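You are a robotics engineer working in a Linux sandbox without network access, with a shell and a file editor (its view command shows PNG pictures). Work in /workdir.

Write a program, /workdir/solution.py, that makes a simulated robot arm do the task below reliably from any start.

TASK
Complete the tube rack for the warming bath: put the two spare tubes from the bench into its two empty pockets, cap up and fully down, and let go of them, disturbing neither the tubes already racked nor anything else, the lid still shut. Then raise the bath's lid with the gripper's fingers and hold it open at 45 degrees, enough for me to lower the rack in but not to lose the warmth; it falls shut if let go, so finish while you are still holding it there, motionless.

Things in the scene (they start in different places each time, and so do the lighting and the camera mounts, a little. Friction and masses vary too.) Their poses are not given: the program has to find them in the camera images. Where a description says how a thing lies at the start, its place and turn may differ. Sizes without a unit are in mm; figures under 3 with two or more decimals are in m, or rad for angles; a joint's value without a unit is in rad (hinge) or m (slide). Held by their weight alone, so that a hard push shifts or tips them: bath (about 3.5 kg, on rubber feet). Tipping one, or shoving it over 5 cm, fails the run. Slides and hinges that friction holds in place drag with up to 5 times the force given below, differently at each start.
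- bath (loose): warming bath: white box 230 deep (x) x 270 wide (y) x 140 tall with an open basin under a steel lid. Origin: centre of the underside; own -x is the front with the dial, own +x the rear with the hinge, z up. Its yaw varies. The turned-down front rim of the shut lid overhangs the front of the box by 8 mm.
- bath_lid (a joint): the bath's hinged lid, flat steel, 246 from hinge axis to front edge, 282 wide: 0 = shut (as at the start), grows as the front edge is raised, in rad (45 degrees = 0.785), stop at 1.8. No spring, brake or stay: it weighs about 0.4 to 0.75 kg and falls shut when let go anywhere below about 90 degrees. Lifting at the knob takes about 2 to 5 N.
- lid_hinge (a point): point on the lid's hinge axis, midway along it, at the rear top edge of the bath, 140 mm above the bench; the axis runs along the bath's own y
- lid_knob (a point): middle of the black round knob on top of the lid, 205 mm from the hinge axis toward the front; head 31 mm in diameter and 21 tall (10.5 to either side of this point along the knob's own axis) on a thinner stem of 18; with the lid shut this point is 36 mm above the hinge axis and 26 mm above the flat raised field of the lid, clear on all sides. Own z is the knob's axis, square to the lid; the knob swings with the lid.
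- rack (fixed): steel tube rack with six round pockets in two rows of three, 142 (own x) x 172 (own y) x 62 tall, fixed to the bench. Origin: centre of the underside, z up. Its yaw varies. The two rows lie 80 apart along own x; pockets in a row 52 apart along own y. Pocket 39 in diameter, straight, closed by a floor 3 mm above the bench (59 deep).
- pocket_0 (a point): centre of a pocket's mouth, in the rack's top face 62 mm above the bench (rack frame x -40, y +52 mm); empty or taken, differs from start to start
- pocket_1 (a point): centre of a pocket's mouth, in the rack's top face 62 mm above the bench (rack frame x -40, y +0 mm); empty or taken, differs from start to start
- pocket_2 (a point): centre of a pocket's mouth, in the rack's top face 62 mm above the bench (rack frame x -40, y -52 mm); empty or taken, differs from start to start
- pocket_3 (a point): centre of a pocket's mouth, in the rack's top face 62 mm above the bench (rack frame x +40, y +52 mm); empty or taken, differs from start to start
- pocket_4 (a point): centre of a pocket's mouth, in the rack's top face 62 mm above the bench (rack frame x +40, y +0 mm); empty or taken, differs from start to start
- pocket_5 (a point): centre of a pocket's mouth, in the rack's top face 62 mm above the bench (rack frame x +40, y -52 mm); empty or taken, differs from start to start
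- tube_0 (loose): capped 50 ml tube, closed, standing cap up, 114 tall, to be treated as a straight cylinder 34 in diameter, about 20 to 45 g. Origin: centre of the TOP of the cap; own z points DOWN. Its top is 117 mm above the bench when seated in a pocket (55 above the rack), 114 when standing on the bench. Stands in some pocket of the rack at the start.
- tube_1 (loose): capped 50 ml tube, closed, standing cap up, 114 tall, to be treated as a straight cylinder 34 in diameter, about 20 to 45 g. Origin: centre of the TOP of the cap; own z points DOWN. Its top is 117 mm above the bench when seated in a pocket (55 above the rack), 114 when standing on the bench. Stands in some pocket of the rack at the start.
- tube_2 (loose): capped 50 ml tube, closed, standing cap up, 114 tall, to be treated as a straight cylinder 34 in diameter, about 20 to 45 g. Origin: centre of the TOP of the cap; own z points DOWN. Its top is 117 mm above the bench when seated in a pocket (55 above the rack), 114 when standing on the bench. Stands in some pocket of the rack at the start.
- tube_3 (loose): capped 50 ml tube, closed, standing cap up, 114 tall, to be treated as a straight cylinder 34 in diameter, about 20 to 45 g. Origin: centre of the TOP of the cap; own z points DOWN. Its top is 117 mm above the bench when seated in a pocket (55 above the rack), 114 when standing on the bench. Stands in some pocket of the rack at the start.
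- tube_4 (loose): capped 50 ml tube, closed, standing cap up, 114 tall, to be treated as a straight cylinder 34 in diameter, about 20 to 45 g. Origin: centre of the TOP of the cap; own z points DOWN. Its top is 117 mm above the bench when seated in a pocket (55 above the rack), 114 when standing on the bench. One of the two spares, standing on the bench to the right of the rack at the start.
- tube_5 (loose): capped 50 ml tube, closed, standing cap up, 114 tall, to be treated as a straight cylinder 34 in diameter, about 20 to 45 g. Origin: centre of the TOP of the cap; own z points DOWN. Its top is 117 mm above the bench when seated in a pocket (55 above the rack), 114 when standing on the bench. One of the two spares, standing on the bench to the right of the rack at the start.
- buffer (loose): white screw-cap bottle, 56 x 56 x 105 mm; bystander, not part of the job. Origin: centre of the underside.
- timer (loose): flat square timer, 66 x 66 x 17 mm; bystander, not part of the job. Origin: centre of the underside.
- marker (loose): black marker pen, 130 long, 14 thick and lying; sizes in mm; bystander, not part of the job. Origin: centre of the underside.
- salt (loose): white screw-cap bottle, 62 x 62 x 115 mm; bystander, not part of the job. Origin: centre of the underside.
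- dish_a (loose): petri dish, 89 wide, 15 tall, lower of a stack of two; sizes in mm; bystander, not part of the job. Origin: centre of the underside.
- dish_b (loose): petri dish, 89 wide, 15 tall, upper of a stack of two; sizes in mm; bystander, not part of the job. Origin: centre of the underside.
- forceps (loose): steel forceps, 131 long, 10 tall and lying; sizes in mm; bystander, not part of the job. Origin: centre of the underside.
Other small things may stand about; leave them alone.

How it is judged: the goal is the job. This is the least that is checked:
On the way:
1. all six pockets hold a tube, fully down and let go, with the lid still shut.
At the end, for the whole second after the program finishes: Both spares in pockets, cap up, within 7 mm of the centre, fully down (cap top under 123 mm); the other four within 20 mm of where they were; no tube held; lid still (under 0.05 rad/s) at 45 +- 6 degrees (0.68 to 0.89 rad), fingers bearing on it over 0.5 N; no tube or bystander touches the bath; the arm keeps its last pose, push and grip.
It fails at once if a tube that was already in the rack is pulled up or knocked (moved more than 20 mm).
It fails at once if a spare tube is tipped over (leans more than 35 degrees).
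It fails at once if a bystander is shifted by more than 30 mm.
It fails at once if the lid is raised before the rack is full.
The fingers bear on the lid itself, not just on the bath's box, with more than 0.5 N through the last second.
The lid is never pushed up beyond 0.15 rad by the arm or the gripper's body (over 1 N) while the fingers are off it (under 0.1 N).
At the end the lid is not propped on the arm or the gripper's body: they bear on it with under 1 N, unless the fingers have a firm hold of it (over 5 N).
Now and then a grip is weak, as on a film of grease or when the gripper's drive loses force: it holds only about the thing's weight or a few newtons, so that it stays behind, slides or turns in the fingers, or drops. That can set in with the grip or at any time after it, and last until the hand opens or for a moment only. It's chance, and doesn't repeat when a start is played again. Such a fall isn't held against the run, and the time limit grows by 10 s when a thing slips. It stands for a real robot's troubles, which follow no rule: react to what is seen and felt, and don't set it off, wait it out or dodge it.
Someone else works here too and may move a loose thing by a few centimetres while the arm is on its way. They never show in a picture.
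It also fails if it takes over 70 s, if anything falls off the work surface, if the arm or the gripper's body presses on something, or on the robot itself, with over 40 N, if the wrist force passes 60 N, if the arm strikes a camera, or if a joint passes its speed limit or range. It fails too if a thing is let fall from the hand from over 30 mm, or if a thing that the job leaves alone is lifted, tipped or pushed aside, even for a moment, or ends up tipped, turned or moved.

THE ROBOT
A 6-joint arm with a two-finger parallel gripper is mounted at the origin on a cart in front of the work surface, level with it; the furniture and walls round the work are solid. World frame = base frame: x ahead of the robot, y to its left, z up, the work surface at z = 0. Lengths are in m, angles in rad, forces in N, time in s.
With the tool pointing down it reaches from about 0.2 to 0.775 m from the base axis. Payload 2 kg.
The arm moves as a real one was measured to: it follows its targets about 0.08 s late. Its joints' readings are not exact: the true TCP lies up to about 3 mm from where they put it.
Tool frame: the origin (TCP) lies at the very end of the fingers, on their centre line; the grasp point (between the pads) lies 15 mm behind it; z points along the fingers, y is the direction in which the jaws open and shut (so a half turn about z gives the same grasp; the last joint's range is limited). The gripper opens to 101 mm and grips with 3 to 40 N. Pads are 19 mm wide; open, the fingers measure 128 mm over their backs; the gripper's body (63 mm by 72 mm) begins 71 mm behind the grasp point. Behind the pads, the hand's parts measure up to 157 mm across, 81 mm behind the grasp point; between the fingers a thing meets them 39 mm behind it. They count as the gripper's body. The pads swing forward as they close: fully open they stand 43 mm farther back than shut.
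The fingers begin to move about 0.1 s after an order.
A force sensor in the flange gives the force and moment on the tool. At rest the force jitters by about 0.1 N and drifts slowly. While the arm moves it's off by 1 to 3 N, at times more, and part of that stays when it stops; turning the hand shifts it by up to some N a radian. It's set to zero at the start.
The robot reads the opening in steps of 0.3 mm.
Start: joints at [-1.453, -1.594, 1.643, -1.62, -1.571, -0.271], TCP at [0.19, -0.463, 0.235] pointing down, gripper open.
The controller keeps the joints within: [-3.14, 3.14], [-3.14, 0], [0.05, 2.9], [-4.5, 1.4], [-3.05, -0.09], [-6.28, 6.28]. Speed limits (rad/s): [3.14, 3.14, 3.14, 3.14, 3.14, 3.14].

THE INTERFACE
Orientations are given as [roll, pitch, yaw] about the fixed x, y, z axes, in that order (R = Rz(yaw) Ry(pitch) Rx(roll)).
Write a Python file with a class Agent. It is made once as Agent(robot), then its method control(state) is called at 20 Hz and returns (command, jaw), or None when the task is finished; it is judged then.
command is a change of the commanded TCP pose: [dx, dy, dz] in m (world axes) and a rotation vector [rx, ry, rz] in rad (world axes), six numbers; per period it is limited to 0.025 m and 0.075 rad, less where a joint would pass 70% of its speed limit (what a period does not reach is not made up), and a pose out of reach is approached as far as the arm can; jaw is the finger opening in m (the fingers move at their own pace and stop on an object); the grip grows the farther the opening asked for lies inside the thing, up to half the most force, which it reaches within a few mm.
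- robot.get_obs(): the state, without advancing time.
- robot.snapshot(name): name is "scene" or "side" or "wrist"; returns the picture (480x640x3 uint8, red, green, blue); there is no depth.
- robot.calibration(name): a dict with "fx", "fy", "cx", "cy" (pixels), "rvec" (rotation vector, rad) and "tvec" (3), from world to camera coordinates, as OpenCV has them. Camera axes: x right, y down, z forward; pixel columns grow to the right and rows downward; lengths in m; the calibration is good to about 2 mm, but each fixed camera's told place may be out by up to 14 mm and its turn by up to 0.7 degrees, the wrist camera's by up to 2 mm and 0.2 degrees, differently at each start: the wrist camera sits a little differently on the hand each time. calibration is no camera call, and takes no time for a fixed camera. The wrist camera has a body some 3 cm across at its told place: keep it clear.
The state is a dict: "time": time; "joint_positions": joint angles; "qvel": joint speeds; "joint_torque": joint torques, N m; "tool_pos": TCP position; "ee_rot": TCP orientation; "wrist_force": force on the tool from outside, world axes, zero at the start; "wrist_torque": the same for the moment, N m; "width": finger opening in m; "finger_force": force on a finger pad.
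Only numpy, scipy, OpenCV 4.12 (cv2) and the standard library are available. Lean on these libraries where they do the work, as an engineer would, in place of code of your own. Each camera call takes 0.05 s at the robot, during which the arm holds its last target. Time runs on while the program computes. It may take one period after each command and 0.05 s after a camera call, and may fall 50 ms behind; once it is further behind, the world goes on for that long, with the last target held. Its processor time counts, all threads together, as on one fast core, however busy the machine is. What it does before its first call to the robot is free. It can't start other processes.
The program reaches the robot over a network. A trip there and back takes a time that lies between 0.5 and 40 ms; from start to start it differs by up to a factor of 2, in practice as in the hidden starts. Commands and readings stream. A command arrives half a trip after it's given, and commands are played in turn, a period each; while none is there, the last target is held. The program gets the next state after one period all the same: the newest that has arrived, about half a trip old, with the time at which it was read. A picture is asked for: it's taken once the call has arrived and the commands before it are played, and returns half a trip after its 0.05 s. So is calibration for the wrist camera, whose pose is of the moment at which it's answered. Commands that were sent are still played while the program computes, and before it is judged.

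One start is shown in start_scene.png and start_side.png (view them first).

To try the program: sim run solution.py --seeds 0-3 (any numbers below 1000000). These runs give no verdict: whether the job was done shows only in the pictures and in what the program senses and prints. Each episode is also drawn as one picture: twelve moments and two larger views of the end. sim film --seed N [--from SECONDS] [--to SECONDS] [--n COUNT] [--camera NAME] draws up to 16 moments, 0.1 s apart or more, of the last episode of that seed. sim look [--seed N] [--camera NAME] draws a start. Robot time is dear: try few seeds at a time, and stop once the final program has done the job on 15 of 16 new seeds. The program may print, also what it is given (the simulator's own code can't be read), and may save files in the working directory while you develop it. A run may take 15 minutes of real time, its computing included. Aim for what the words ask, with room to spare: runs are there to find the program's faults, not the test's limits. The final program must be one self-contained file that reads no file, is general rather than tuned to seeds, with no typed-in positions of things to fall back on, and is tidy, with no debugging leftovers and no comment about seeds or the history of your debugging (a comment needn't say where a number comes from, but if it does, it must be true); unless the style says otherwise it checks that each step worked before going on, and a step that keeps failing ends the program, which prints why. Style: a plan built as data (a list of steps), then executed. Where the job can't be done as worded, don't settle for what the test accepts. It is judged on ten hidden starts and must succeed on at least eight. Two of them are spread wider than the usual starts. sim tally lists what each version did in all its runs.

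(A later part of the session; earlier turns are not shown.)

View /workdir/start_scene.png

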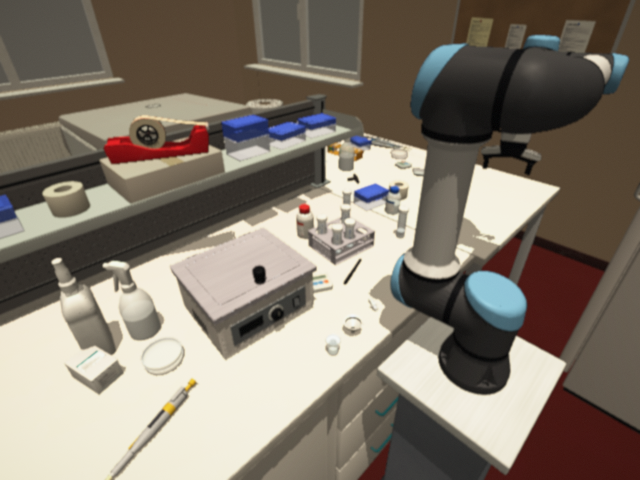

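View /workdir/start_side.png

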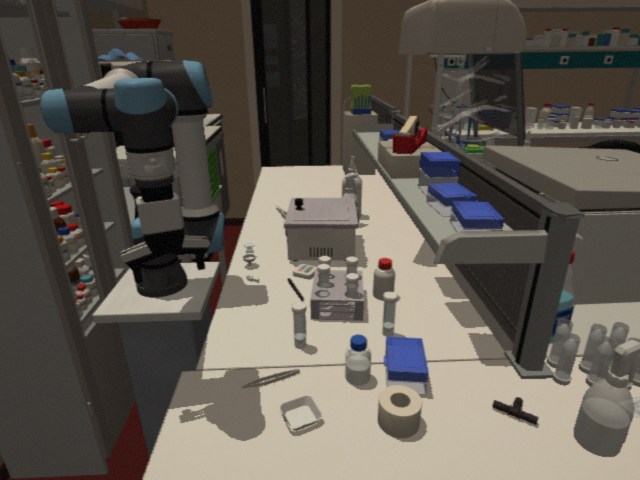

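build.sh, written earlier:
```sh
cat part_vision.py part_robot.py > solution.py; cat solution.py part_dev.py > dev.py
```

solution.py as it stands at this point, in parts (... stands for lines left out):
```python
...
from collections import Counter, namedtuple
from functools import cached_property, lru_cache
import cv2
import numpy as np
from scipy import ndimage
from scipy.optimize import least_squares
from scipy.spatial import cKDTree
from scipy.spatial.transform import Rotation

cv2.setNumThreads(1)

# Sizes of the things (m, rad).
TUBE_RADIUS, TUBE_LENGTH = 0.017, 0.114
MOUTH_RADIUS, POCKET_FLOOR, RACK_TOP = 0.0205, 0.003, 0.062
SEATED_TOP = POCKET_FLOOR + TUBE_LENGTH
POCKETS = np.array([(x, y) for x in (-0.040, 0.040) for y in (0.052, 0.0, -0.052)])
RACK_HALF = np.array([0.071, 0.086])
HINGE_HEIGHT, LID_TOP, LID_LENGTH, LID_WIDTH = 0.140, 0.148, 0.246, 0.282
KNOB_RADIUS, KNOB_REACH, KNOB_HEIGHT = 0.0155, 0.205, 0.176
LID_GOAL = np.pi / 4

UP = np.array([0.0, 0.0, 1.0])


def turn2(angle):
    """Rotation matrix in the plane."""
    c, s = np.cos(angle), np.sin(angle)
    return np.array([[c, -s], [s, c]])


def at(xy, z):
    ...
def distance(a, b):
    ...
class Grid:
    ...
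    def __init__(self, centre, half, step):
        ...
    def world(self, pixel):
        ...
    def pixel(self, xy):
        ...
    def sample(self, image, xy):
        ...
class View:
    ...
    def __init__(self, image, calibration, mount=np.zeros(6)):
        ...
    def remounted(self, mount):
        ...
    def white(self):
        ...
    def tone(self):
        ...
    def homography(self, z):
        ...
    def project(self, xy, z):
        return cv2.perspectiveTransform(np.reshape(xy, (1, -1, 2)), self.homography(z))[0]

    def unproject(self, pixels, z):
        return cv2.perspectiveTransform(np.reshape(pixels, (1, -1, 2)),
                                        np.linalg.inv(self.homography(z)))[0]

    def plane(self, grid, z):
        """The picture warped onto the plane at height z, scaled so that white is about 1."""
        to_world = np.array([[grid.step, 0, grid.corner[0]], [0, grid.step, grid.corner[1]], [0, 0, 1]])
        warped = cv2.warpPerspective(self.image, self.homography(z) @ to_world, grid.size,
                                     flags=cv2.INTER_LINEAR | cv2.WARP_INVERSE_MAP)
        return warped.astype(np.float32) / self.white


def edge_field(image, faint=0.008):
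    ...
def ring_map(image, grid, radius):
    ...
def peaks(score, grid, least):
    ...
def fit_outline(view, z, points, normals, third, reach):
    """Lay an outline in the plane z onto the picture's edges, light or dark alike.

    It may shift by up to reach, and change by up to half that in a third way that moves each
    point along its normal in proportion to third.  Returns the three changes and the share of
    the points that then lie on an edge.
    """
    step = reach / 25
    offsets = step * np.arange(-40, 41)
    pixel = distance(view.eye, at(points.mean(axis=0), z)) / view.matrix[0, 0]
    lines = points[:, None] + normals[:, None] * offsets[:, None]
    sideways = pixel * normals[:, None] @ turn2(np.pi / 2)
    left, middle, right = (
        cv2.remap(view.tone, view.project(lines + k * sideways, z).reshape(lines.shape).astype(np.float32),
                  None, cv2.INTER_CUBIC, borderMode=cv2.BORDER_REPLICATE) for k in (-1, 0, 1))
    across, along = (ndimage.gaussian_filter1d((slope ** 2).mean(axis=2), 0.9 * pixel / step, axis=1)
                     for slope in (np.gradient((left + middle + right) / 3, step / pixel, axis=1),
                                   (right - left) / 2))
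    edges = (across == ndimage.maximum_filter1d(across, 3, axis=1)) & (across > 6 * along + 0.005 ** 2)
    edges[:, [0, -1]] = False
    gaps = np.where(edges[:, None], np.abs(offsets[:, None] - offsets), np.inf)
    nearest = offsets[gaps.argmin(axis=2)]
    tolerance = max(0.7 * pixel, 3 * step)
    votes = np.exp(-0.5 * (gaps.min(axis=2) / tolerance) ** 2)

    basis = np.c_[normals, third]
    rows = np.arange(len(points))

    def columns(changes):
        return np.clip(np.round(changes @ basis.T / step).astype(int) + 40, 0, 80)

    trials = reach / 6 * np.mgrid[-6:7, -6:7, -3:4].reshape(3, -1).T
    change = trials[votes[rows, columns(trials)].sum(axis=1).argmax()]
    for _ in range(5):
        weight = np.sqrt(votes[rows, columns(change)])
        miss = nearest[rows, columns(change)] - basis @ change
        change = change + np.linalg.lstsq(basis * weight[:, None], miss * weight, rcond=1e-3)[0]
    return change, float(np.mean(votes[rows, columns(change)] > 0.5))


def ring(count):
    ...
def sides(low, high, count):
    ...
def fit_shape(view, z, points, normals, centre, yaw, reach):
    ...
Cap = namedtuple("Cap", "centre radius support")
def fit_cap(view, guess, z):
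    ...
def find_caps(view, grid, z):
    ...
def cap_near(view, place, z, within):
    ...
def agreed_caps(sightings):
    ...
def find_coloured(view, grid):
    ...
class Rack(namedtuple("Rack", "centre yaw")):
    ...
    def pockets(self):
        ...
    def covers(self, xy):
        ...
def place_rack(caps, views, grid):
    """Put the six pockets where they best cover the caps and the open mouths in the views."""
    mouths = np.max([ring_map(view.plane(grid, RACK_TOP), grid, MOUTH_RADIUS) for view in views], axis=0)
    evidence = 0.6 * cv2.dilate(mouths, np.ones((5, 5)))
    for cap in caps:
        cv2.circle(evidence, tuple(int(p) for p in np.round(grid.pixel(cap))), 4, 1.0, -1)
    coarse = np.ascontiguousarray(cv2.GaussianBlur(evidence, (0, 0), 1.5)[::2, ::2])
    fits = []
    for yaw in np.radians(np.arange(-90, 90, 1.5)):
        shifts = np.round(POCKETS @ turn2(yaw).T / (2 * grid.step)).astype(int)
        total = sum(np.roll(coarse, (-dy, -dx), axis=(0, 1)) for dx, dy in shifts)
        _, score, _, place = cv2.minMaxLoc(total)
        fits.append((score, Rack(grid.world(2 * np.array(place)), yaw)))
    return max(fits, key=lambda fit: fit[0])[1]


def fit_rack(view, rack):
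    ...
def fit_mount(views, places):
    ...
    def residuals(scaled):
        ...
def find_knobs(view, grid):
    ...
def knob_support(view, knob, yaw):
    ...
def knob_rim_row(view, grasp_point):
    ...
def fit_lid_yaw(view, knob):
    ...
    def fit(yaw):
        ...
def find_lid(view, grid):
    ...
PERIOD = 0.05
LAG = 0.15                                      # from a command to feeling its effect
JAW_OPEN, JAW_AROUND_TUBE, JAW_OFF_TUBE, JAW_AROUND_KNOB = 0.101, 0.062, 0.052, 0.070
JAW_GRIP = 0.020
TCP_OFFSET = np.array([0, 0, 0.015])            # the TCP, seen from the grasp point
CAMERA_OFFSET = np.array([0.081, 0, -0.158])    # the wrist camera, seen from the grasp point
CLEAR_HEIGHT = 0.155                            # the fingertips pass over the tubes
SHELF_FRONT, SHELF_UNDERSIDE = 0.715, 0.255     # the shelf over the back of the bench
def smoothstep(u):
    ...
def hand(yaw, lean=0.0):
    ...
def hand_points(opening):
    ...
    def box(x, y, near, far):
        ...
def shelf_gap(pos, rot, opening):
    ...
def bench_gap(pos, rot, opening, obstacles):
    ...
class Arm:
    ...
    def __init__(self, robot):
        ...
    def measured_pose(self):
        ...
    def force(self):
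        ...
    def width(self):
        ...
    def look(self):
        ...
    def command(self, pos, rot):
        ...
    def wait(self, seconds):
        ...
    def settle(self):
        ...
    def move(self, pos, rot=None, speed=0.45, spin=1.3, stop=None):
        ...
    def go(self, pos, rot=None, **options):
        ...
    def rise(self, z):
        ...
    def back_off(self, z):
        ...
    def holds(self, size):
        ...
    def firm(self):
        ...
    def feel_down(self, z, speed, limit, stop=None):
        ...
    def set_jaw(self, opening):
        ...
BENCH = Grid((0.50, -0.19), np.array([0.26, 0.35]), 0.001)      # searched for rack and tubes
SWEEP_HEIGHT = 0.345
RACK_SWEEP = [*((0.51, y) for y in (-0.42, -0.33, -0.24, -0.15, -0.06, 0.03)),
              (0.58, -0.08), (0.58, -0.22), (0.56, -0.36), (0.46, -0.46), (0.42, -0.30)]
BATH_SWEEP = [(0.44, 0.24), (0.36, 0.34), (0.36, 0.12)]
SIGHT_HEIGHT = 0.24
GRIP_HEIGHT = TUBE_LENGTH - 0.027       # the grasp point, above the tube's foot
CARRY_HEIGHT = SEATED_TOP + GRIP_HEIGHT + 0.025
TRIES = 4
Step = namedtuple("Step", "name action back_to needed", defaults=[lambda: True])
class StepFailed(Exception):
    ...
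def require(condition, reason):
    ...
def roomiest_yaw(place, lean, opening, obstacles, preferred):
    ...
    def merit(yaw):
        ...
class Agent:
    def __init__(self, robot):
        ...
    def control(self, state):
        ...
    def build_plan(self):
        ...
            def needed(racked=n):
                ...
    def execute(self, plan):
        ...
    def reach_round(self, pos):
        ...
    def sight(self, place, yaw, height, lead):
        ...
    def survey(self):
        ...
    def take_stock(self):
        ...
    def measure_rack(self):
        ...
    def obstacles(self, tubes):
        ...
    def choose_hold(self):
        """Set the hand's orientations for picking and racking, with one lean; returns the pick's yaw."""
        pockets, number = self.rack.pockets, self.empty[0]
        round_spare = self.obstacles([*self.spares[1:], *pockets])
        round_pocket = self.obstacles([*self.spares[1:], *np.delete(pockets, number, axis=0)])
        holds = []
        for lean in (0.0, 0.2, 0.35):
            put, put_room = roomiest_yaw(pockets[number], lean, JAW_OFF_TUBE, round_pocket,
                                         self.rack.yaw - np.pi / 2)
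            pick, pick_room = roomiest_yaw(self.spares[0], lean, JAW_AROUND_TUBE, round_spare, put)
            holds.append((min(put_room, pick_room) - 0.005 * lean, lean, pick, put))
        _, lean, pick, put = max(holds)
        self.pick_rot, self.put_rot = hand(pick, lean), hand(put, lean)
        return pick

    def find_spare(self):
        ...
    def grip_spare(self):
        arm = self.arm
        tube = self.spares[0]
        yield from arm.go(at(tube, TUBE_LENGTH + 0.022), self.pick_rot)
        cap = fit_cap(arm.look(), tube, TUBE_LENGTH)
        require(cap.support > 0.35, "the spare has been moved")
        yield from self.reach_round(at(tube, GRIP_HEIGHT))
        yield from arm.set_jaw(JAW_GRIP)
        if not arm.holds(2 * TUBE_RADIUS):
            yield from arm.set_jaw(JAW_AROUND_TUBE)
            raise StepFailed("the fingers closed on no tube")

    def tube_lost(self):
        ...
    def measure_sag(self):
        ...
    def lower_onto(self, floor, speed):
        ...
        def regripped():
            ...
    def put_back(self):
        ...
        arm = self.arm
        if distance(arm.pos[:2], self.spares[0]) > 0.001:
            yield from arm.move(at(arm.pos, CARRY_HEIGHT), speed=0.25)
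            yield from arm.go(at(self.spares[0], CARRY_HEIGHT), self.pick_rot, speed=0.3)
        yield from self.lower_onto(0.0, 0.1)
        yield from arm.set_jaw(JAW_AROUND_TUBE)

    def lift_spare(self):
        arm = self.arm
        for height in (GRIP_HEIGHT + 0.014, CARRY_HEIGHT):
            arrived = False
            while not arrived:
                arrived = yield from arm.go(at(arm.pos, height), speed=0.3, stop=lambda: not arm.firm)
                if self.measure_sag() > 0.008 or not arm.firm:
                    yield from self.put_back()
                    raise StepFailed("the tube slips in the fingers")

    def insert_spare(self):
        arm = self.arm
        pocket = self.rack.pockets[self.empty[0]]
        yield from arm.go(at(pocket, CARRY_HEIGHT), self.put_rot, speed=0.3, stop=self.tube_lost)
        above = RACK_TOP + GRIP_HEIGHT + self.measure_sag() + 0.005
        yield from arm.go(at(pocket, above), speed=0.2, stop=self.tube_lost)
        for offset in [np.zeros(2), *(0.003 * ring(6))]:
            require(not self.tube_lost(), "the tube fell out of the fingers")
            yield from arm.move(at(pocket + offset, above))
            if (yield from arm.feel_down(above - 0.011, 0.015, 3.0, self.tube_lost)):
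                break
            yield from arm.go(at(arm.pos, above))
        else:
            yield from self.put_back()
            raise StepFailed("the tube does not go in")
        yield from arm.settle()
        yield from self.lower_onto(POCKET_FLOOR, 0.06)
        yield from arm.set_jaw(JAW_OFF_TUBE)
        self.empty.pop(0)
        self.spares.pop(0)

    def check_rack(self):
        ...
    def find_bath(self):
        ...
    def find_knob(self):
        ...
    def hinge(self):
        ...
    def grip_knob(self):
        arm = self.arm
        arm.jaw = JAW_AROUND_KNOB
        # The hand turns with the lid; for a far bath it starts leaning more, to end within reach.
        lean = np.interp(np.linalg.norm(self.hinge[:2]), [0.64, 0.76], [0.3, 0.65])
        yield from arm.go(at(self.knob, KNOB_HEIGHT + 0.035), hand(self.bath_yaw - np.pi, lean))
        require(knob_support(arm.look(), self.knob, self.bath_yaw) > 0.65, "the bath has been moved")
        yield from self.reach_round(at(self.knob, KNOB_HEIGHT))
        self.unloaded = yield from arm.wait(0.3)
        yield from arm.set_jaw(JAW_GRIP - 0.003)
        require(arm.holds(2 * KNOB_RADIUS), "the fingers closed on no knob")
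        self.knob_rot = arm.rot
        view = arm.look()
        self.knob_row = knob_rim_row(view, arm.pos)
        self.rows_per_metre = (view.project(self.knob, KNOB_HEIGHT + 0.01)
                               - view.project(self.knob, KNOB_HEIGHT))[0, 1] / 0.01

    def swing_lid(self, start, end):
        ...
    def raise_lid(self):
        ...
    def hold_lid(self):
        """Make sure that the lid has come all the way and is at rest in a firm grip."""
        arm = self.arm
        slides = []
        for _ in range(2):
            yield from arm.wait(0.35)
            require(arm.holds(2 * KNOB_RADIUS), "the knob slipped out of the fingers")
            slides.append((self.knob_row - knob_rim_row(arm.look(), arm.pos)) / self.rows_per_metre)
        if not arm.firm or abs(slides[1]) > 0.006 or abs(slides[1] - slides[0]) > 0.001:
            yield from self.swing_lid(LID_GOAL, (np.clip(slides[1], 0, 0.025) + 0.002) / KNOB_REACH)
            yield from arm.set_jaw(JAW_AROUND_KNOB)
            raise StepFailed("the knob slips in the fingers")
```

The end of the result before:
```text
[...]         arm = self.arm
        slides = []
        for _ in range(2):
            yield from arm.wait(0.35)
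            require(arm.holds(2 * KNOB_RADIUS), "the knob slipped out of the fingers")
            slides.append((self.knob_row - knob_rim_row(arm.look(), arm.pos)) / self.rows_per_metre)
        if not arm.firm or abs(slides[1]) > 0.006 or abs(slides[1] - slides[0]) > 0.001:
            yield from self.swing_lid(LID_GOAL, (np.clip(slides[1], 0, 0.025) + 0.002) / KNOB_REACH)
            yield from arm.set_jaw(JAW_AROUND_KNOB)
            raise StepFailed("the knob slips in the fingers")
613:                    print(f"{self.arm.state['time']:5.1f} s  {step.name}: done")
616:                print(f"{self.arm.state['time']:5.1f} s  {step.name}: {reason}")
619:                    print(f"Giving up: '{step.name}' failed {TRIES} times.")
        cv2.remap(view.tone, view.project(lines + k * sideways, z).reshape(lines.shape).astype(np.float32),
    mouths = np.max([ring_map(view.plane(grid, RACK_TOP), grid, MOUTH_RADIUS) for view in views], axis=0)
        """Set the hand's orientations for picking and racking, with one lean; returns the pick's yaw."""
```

```bash
cd /workdir; python3 - <<'E'
s=open('part_vision.py').read()
s=s.replace("\nUP = np.array([0.0, 0.0, 1.0])\n","")
s=s.replace("MOUTH_RADIUS, POCKET_FLOOR, RACK_TOP = 0.0205, 0.003, 0.062\n","MOUTH_RADIUS = 0.0205       # a pocket's mouth as it shows in the pictures\nPOCKET_FLOOR, RACK_TOP = 0.003, 0.062\n")
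s=s.replace('''    left, middle, right = (
        cv2.remap(view.tone, view.project(lines + k * sideways, z).reshape(lines.shape).astype(np.float32),
                  None, cv2.INTER_CUBIC, borderMode=cv2.BORDER_REPLICATE) for k in (-1, 0, 1))
''','''    left, middle, right = (view.tone_at(lines + k * sideways, z) for k in (-1, 0, 1))
''').replace('''    def plane(self, grid, z):''','''    def tone_at(self, xy, z):
        pixels = self.project(xy, z).reshape(xy.shape).astype(np.float32)
        return cv2.remap(self.tone, pixels, None, cv2.INTER_CUBIC, borderMode=cv2.BORDER_REPLICATE)

    def plane(self, grid, z):''')
s=s.replace('''    mouths = np.max([ring_map(view.plane(grid, RACK_TOP), grid, MOUTH_RADIUS) for view in views], axis=0)
    evidence = 0.6 * cv2.dilate(mouths, np.ones((5, 5)))''','''    mouths = [ring_map(view.plane(grid, RACK_TOP), grid, MOUTH_RADIUS) for view in views]
    evidence = 0.6 * cv2.dilate(np.max(mouths, axis=0), np.ones((5, 5)))''')
s=s.replace('''    basis = np.c_[normals, third]
''','''    # A coarse search over the three changes, then least squares on the nearest edges.
    basis = np.c_[normals, third]
''')
open('part_vision.py','w').write(s)
s=open('part_job.py').read()
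s=s.replace("Set the hand's orientations for picking and racking, with one lean; returns the pick's yaw.","Orient the hand for picking and racking, with one lean; returns the pick's yaw.")
s=s.replace("slides[0]) > 0.001:","slides[0]) > 0.0013:")
s=s.replace('''    def lift_spare(self):
''','''    def lift_spare(self):
        """Lift a little, then fully; a tube that does not come along is gripped afresh."""
''').replace('''    def insert_spare(self):
''','''    def insert_spare(self):
        """Carry the tube over, feel it into the mouth and down to the floor, and let go."""
''').replace("arm.set_jaw(JAW_GRIP - 0.003)","arm.set_jaw(JAW_GRIP)")
open('part_job.py','w').write(s)
E
sh build.sh; sim run solution.py --seeds 100-107 > d/f1.txt; grep -v ': done\|printed' d/f1.txt | cut -c1-200; grep -c 'hold lid: done' d/f1.txt
```

```text
seed 100: ran (41.4 s, 1.17 s of it while the program computed)
  peaks (forces smoothed over 0.04 s; joint_speed as a share of its limit): {'wrist_N': 12.26, 'joint_speed': 0.67}
seed 101: ran (40.83 s, 1.13 s of it while the program computed)
  peaks (forces smoothed over 0.04 s; joint_speed as a share of its limit): {'wrist_N': 8.82, 'joint_speed': 0.61}
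seed 102: ran (39.67 s, 1.02 s of it while the program computed)
  peaks (forces smoothed over 0.04 s; joint_speed as a share of its limit): {'wrist_N': 11.58, 'joint_speed': 0.6}; upsets: ['tube_4 was moved 26 mm at 2.6 s']
seed 103: ran (49.2 s, 1.9 s of it while the program computed)
  peaks (forces smoothed over 0.04 s; joint_speed as a share of its limit): {'wrist_N': 13.46, 'joint_speed': 0.69}; upsets: ['tube_4 was moved 18 mm at 1.9 s']
seed 104: ran (40.97 s, 1.11 s of it while the program computed)
  peaks (forces smoothed over 0.04 s; joint_speed as a share of its limit): {'wrist_N': 10.12, 'joint_speed': 0.6}
seed 105: ran (42.7 s, 1.23 s of it while the program computed)
  peaks (forces smoothed over 0.04 s; joint_speed as a share of its limit): {'wrist_N': 12.31, 'joint_speed': 0.68}; upsets: ['tube_4 was moved 29 mm at 9.6 s']
seed 106: ran (39.57 s, 0.95 s of it while the program computed)
  peaks (forces smoothed over 0.04 s; joint_speed as a share of its limit): {'wrist_N': 12.52, 'joint_speed': 0.63}
seed 107: ran (45.7 s, 1.3 s of it while the program computed)
  peaks (forces smoothed over 0.04 s; joint_speed as a share of its limit): {'wrist_N': 15.93, 'joint_speed': 0.6}
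seed 100 drawn, picture: /workdir/pics/film_38_100.png
seed 101 drawn, picture: /workdir/pics/film_38_101.png
seed 102 drawn, picture: /workdir/pics/film_38_102.png
seed 103 drawn, picture: /workdir/pics/film_38_103.png
seed 104 drawn, picture: /workdir/pics/film_38_104.png
seed 105 drawn, picture: /workdir/pics/film_38_105.png
seed 106 drawn, picture: /workdir/pics/film_38_106.png
seed 107 drawn, picture: /workdir/pics/film_38_107.png
8 run
8
```

```bash
cd /workdir; grep -A22 'seed 103: ran\|seed 107: ran' d/f1.txt | grep 'survey\|measure\|find\|seed'; cat > ends.py <<'E'
import cv2,numpy as np,sys
im=[cv2.putText(cv2.resize(cv2.imread(f)[730:1070,760:1100],(480,480),interpolation=cv2.INTER_CUBIC),f[-7:-4],(5,30),0,1,(0,255,255),2) for f in sys.argv[1:]]
cv2.imwrite('d/m.png',np.vstack([np.hstack(im[i:i+4]) for i in range(0,len(im),4)]))
E
python3 ends.py pics/film_38_10*.png
```

View /workdir/d/m.png

```text
seed 103: ran (49.2 s, 1.9 s of it while the program computed)
      9.2 s  survey: done
     13.9 s  measure rack: done
     15.6 s  find spare 1: done
     27.2 s  find spare 2: done
     40.8 s  find bath: done
     41.9 s  find knob: done
seed 104: ran (40.97 s, 1.11 s of it while the program computed)
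      4.1 s  survey: done
seed 107: ran (45.7 s, 1.3 s of it while the program computed)
      5.1 s  survey: done
      9.7 s  measure rack: done
     11.3 s  find spare 1: done
     23.5 s  find spare 2: done
     37.5 s  find bath: done
     38.5 s  find knob: done
seed 100 drawn, picture: /workdir/pics/film_38_100.png
seed 101 drawn, picture: /workdir/pics/film_38_101.png
seed 102 drawn, picture: /workdir/pics/film_38_102.png
seed 103 drawn, picture: /workdir/pics/film_38_103.png
```

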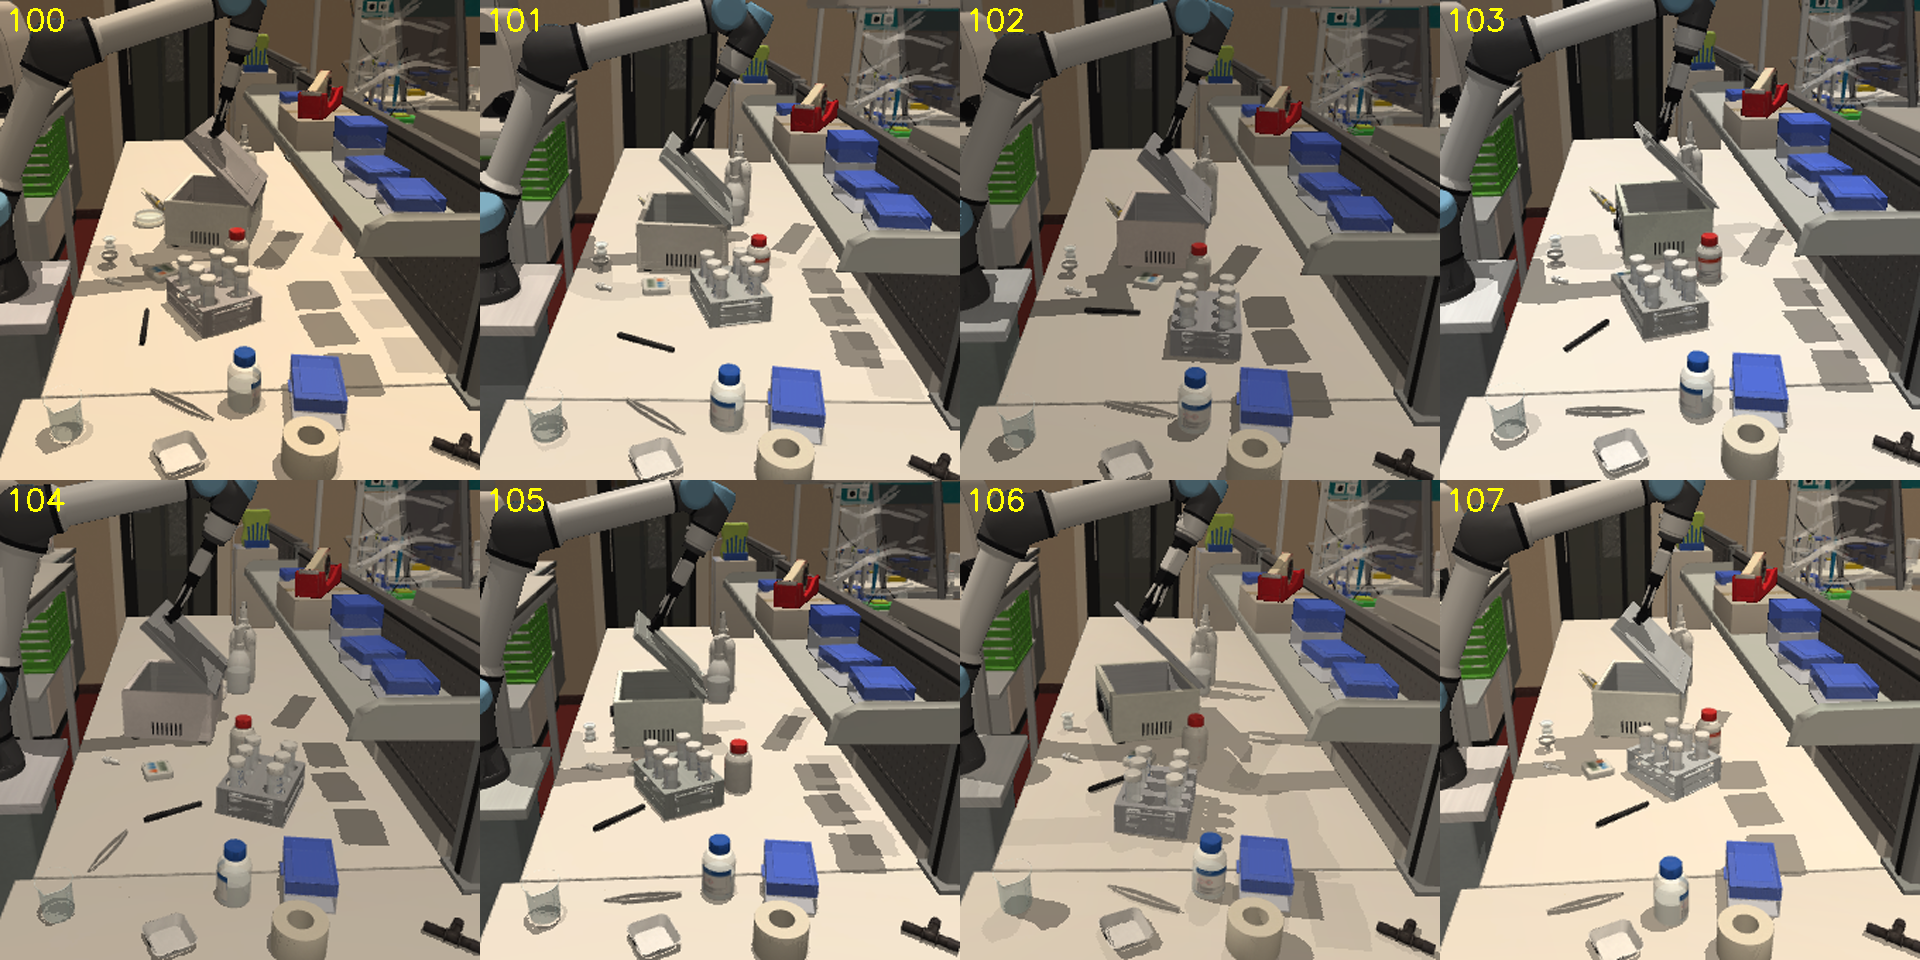

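```bash
cd /workdir; python3 - <<'E'
import pickle,glob,numpy as np
from scipy.spatial.transform import Rotation as R
np.set_printoptions(precision=1,suppress=True,linewidth=200)
for f in glob.glob('d/r_*.pkl'):
    L=pickle.load(open(f,'rb'))
    if 'mount' not in L['views'][0]: continue
    e=[np.linalg.norm(d['st']['tool_pos']-R.from_euler('xyz',d['st']['ee_rot']).apply([0,0,.015])-d['pos'])*1e3 for d in L['views']]
    S=L['st']; v=np.array([np.abs(s['qvel']) for s in S]); i,j=np.unravel_index(v.argmax(),v.shape)
    print(f,'max err %.2f'%max(e),'vmax %.2f joint %d t=%.1f of %.1f'%(v.max()/3.14,j,S[i]['time'],S[-1]['time']))
E
```

```text
d/r_0ec953.pkl max err 1.26 vmax 0.69 joint 3 t=63.3 of 68.7
d/r_33cb51.pkl max err 0.62 vmax 0.63 joint 5 t=32.6 of 40.2
d/r_651e7a.pkl max err 0.69 vmax 0.62 joint 5 t=31.7 of 39.1
d/r_5f11e3.pkl max err 0.29 vmax 0.59 joint 5 t=35.6 of 47.2
d/r_d7c6ed.pkl max err 0.73 vmax 0.67 joint 5 t=38.7 of 46.1
d/r_3c0016.pkl max err 0.69 vmax 0.59 joint 5 t=35.2 of 44.0
d/r_fa39b1.pkl max err 0.81 vmax 0.63 joint 5 t=33.6 of 41.4
d/r_d5f7e2.pkl max err 0.53 vmax 0.65 joint 5 t=32.2 of 39.5
d/r_b8fa30.pkl max err 1.26 vmax 0.69 joint 3 t=63.3 of 68.0
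d/r_107c1b.pkl max err 0.60 vmax 0.61 joint 5 t=33.9 of 41.6
d/r_534bf1.pkl max err 0.60 vmax 0.60 joint 5 t=32.9 of 40.6
d/r_eab305.pkl max err 0.55 vmax 0.64 joint 5 t=32.8 of 40.6
d/r_18331d.pkl max err 0.77 vmax 0.63 joint 5 t=33.7 of 41.1
d/r_2ca841.pkl max err 0.50 vmax 0.62 joint 5 t=37.6 of 45.0
d/r_eac354.pkl max err 0.52 vmax 0.61 joint 5 t=32.8 of 40.2
d/r_357368.pkl max err 0.63 vmax 0.62 joint 5 t=38.5 of 46.3
d/r_3a7c4c.pkl max err 0.69 vmax 0.62 joint 5 t=32.7 of 40.1
d/r_29ba4e.pkl max err 0.27 vmax 0.39 joint 5 t=0.6 of 22.1
d/r_1b308e.pkl max err 0.95 vmax 0.64 joint 5 t=33.1 of 40.8
d/r_1d8290.pkl max err 0.52 vmax 0.60 joint 5 t=32.2 of 39.5
d/r_e35842.pkl max err 0.66 vmax 0.56 joint 5 t=32.7 of 40.1
d/r_e1a7fc.pkl max err 0.61 vmax 0.59 joint 5 t=32.6 of 40.2
```

```bash
cd /workdir; sim run solution.py --seeds 108-115 > d/f2.txt; grep -v ': done\|printed\|drawn' d/f2.txt | cut -c1-200; grep -c 'hold lid: done' d/f2.txt; python3 ends.py $(grep -o 'pics/film.*png' d/f2.txt); sim tally | tail -30
```

View /workdir/d/m.png

```text
seed 108: ran (41.99 s, 1.13 s of it while the program computed)
  peaks (forces smoothed over 0.04 s; joint_speed as a share of its limit): {'wrist_N': 10.39, 'joint_speed': 0.63}; upsets: ['tube_4 was moved 27 mm at 2.1 s']
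seed 109: ran (39.0 s, 1.01 s of it while the program computed)
  peaks (forces smoothed over 0.04 s; joint_speed as a share of its limit): {'wrist_N': 13.41, 'joint_speed': 0.67}
seed 110: ran (43.36 s, 1.1 s of it while the program computed)
  peaks (forces smoothed over 0.04 s; joint_speed as a share of its limit): {'wrist_N': 12.59, 'joint_speed': 0.63}
seed 111: ran (45.42 s, 0.98 s of it while the program computed)
  peaks (forces smoothed over 0.04 s; joint_speed as a share of its limit): {'wrist_N': 7.52, 'joint_speed': 0.57}
     13.7 s  lift spare 1: the tube slips in the fingers
seed 112: ran (43.22 s, 1.12 s of it while the program computed)
  peaks (forces smoothed over 0.04 s; joint_speed as a share of its limit): {'wrist_N': 13.57, 'joint_speed': 0.67}
seed 113: ran (41.53 s, 1.14 s of it while the program computed)
  peaks (forces smoothed over 0.04 s; joint_speed as a share of its limit): {'wrist_N': 11.64, 'joint_speed': 0.58}
seed 114: ran (39.17 s, 0.92 s of it while the program computed)
  peaks (forces smoothed over 0.04 s; joint_speed as a share of its limit): {'wrist_N': 10.7, 'joint_speed': 0.65}
seed 115: ran (45.27 s, 1.04 s of it while the program computed)
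  peaks (forces smoothed over 0.04 s; joint_speed as a share of its limit): {'wrist_N': 15.25, 'joint_speed': 0.69}
     13.3 s  lift spare 1: the tube slips in the fingers
8 run
8
version 1, probe0.py: 1 runs, on seeds 0; peak wrist force 0 N, highest fall 0 mm, largest shift of a thing to be left alone 0 mm
version 2, probe1.py: 6 runs, on seeds 1-6; peak wrist force 3 N, highest fall 0 mm, largest shift of a thing to be left alone 1 mm
version 3, dev.py: 2 runs, on seeds 0-1; peak wrist force 21 N, highest fall 0 mm, largest shift of a thing to be left alone 0 mm
version 4, dev.py: 3 runs, on seeds 0-2; peak wrist force 15 N, highest fall 0 mm, largest shift of a thing to be left alone 1 mm
version 5, dev.py: 8 runs, on seeds 8-15; peak wrist force 15 N, highest fall 0 mm, largest shift of a thing to be left alone 1 mm
version 6, dev.py: 8 runs, on seeds 18-25; peak wrist force 15 N, highest fall 0 mm, largest shift of a thing to be left alone 1 mm
version 7, inj.py: 1 runs, on seeds 10; peak wrist force 18 N, highest fall 0 mm, largest shift of a thing to be left alone 1 mm
version 8, dev.py: 1 runs, on seeds 22; peak wrist force 10 N, highest fall 0 mm, largest shift of a thing to be left alone 0 mm
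version 9, solution.py as it stands: 16 runs, on seeds 100-115; peak wrist force 16 N, highest fall 2 mm, largest shift of a thing to be left alone 1 mm
```

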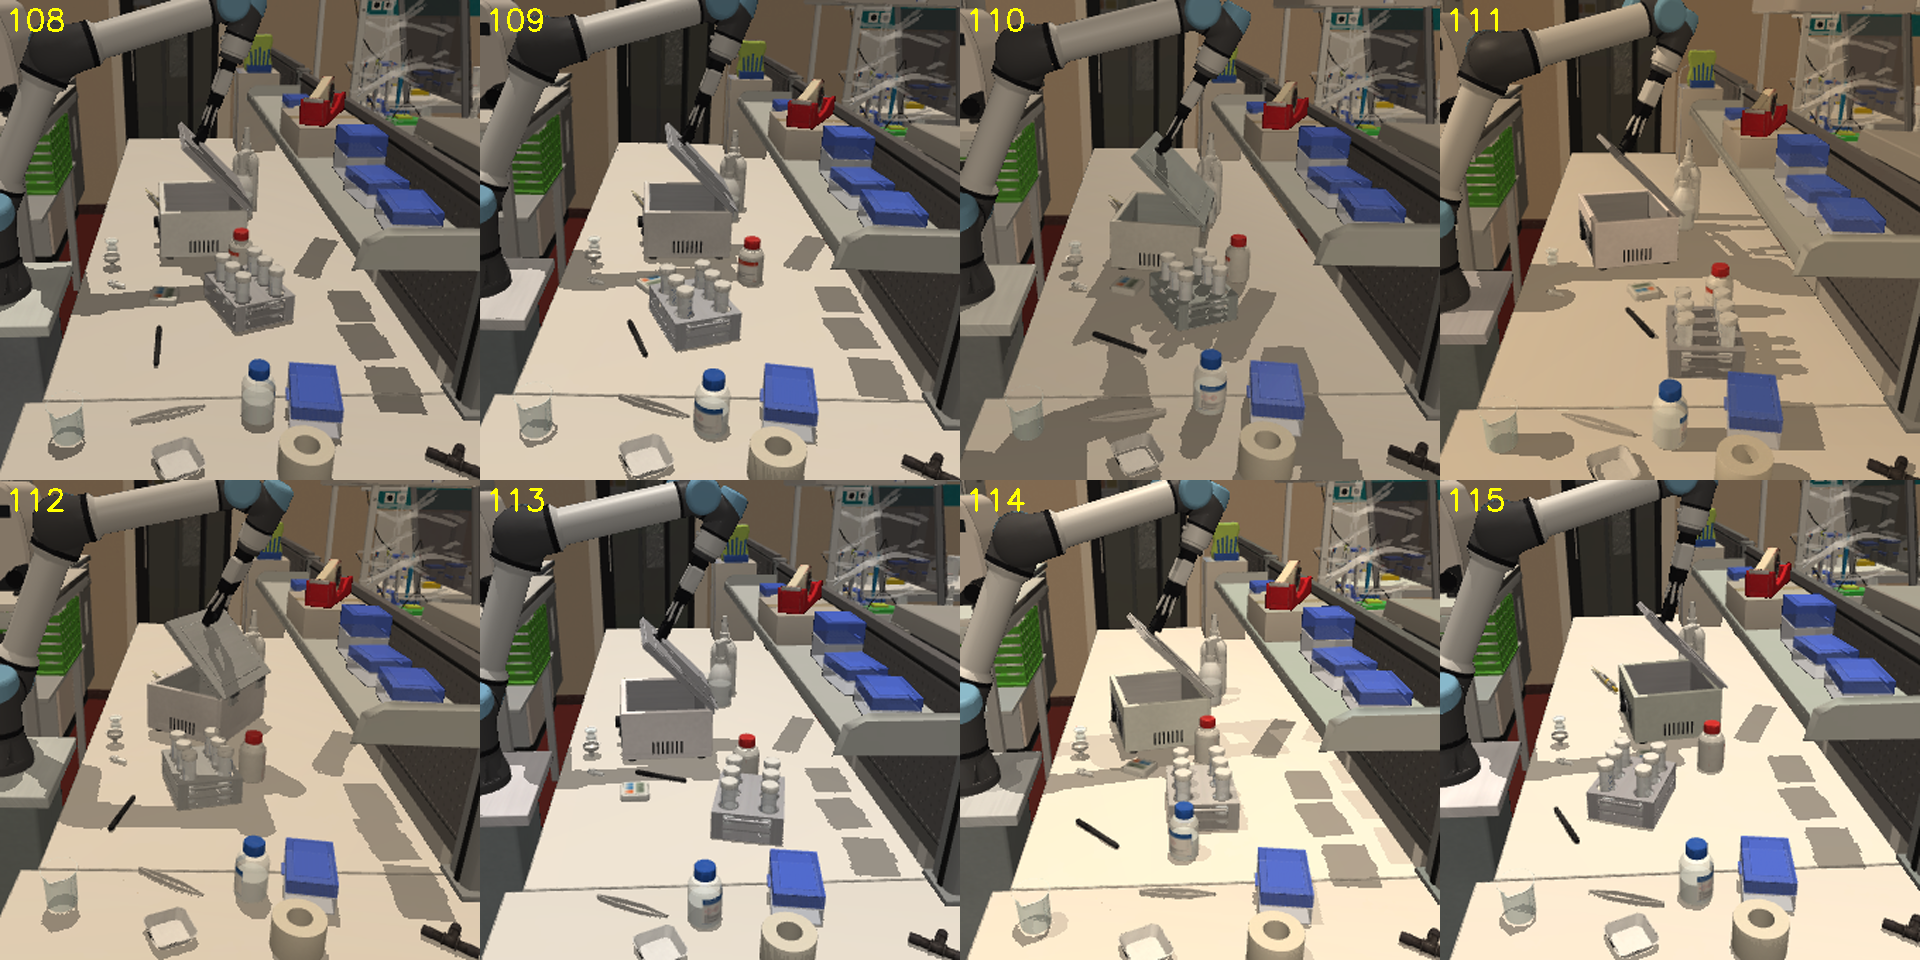

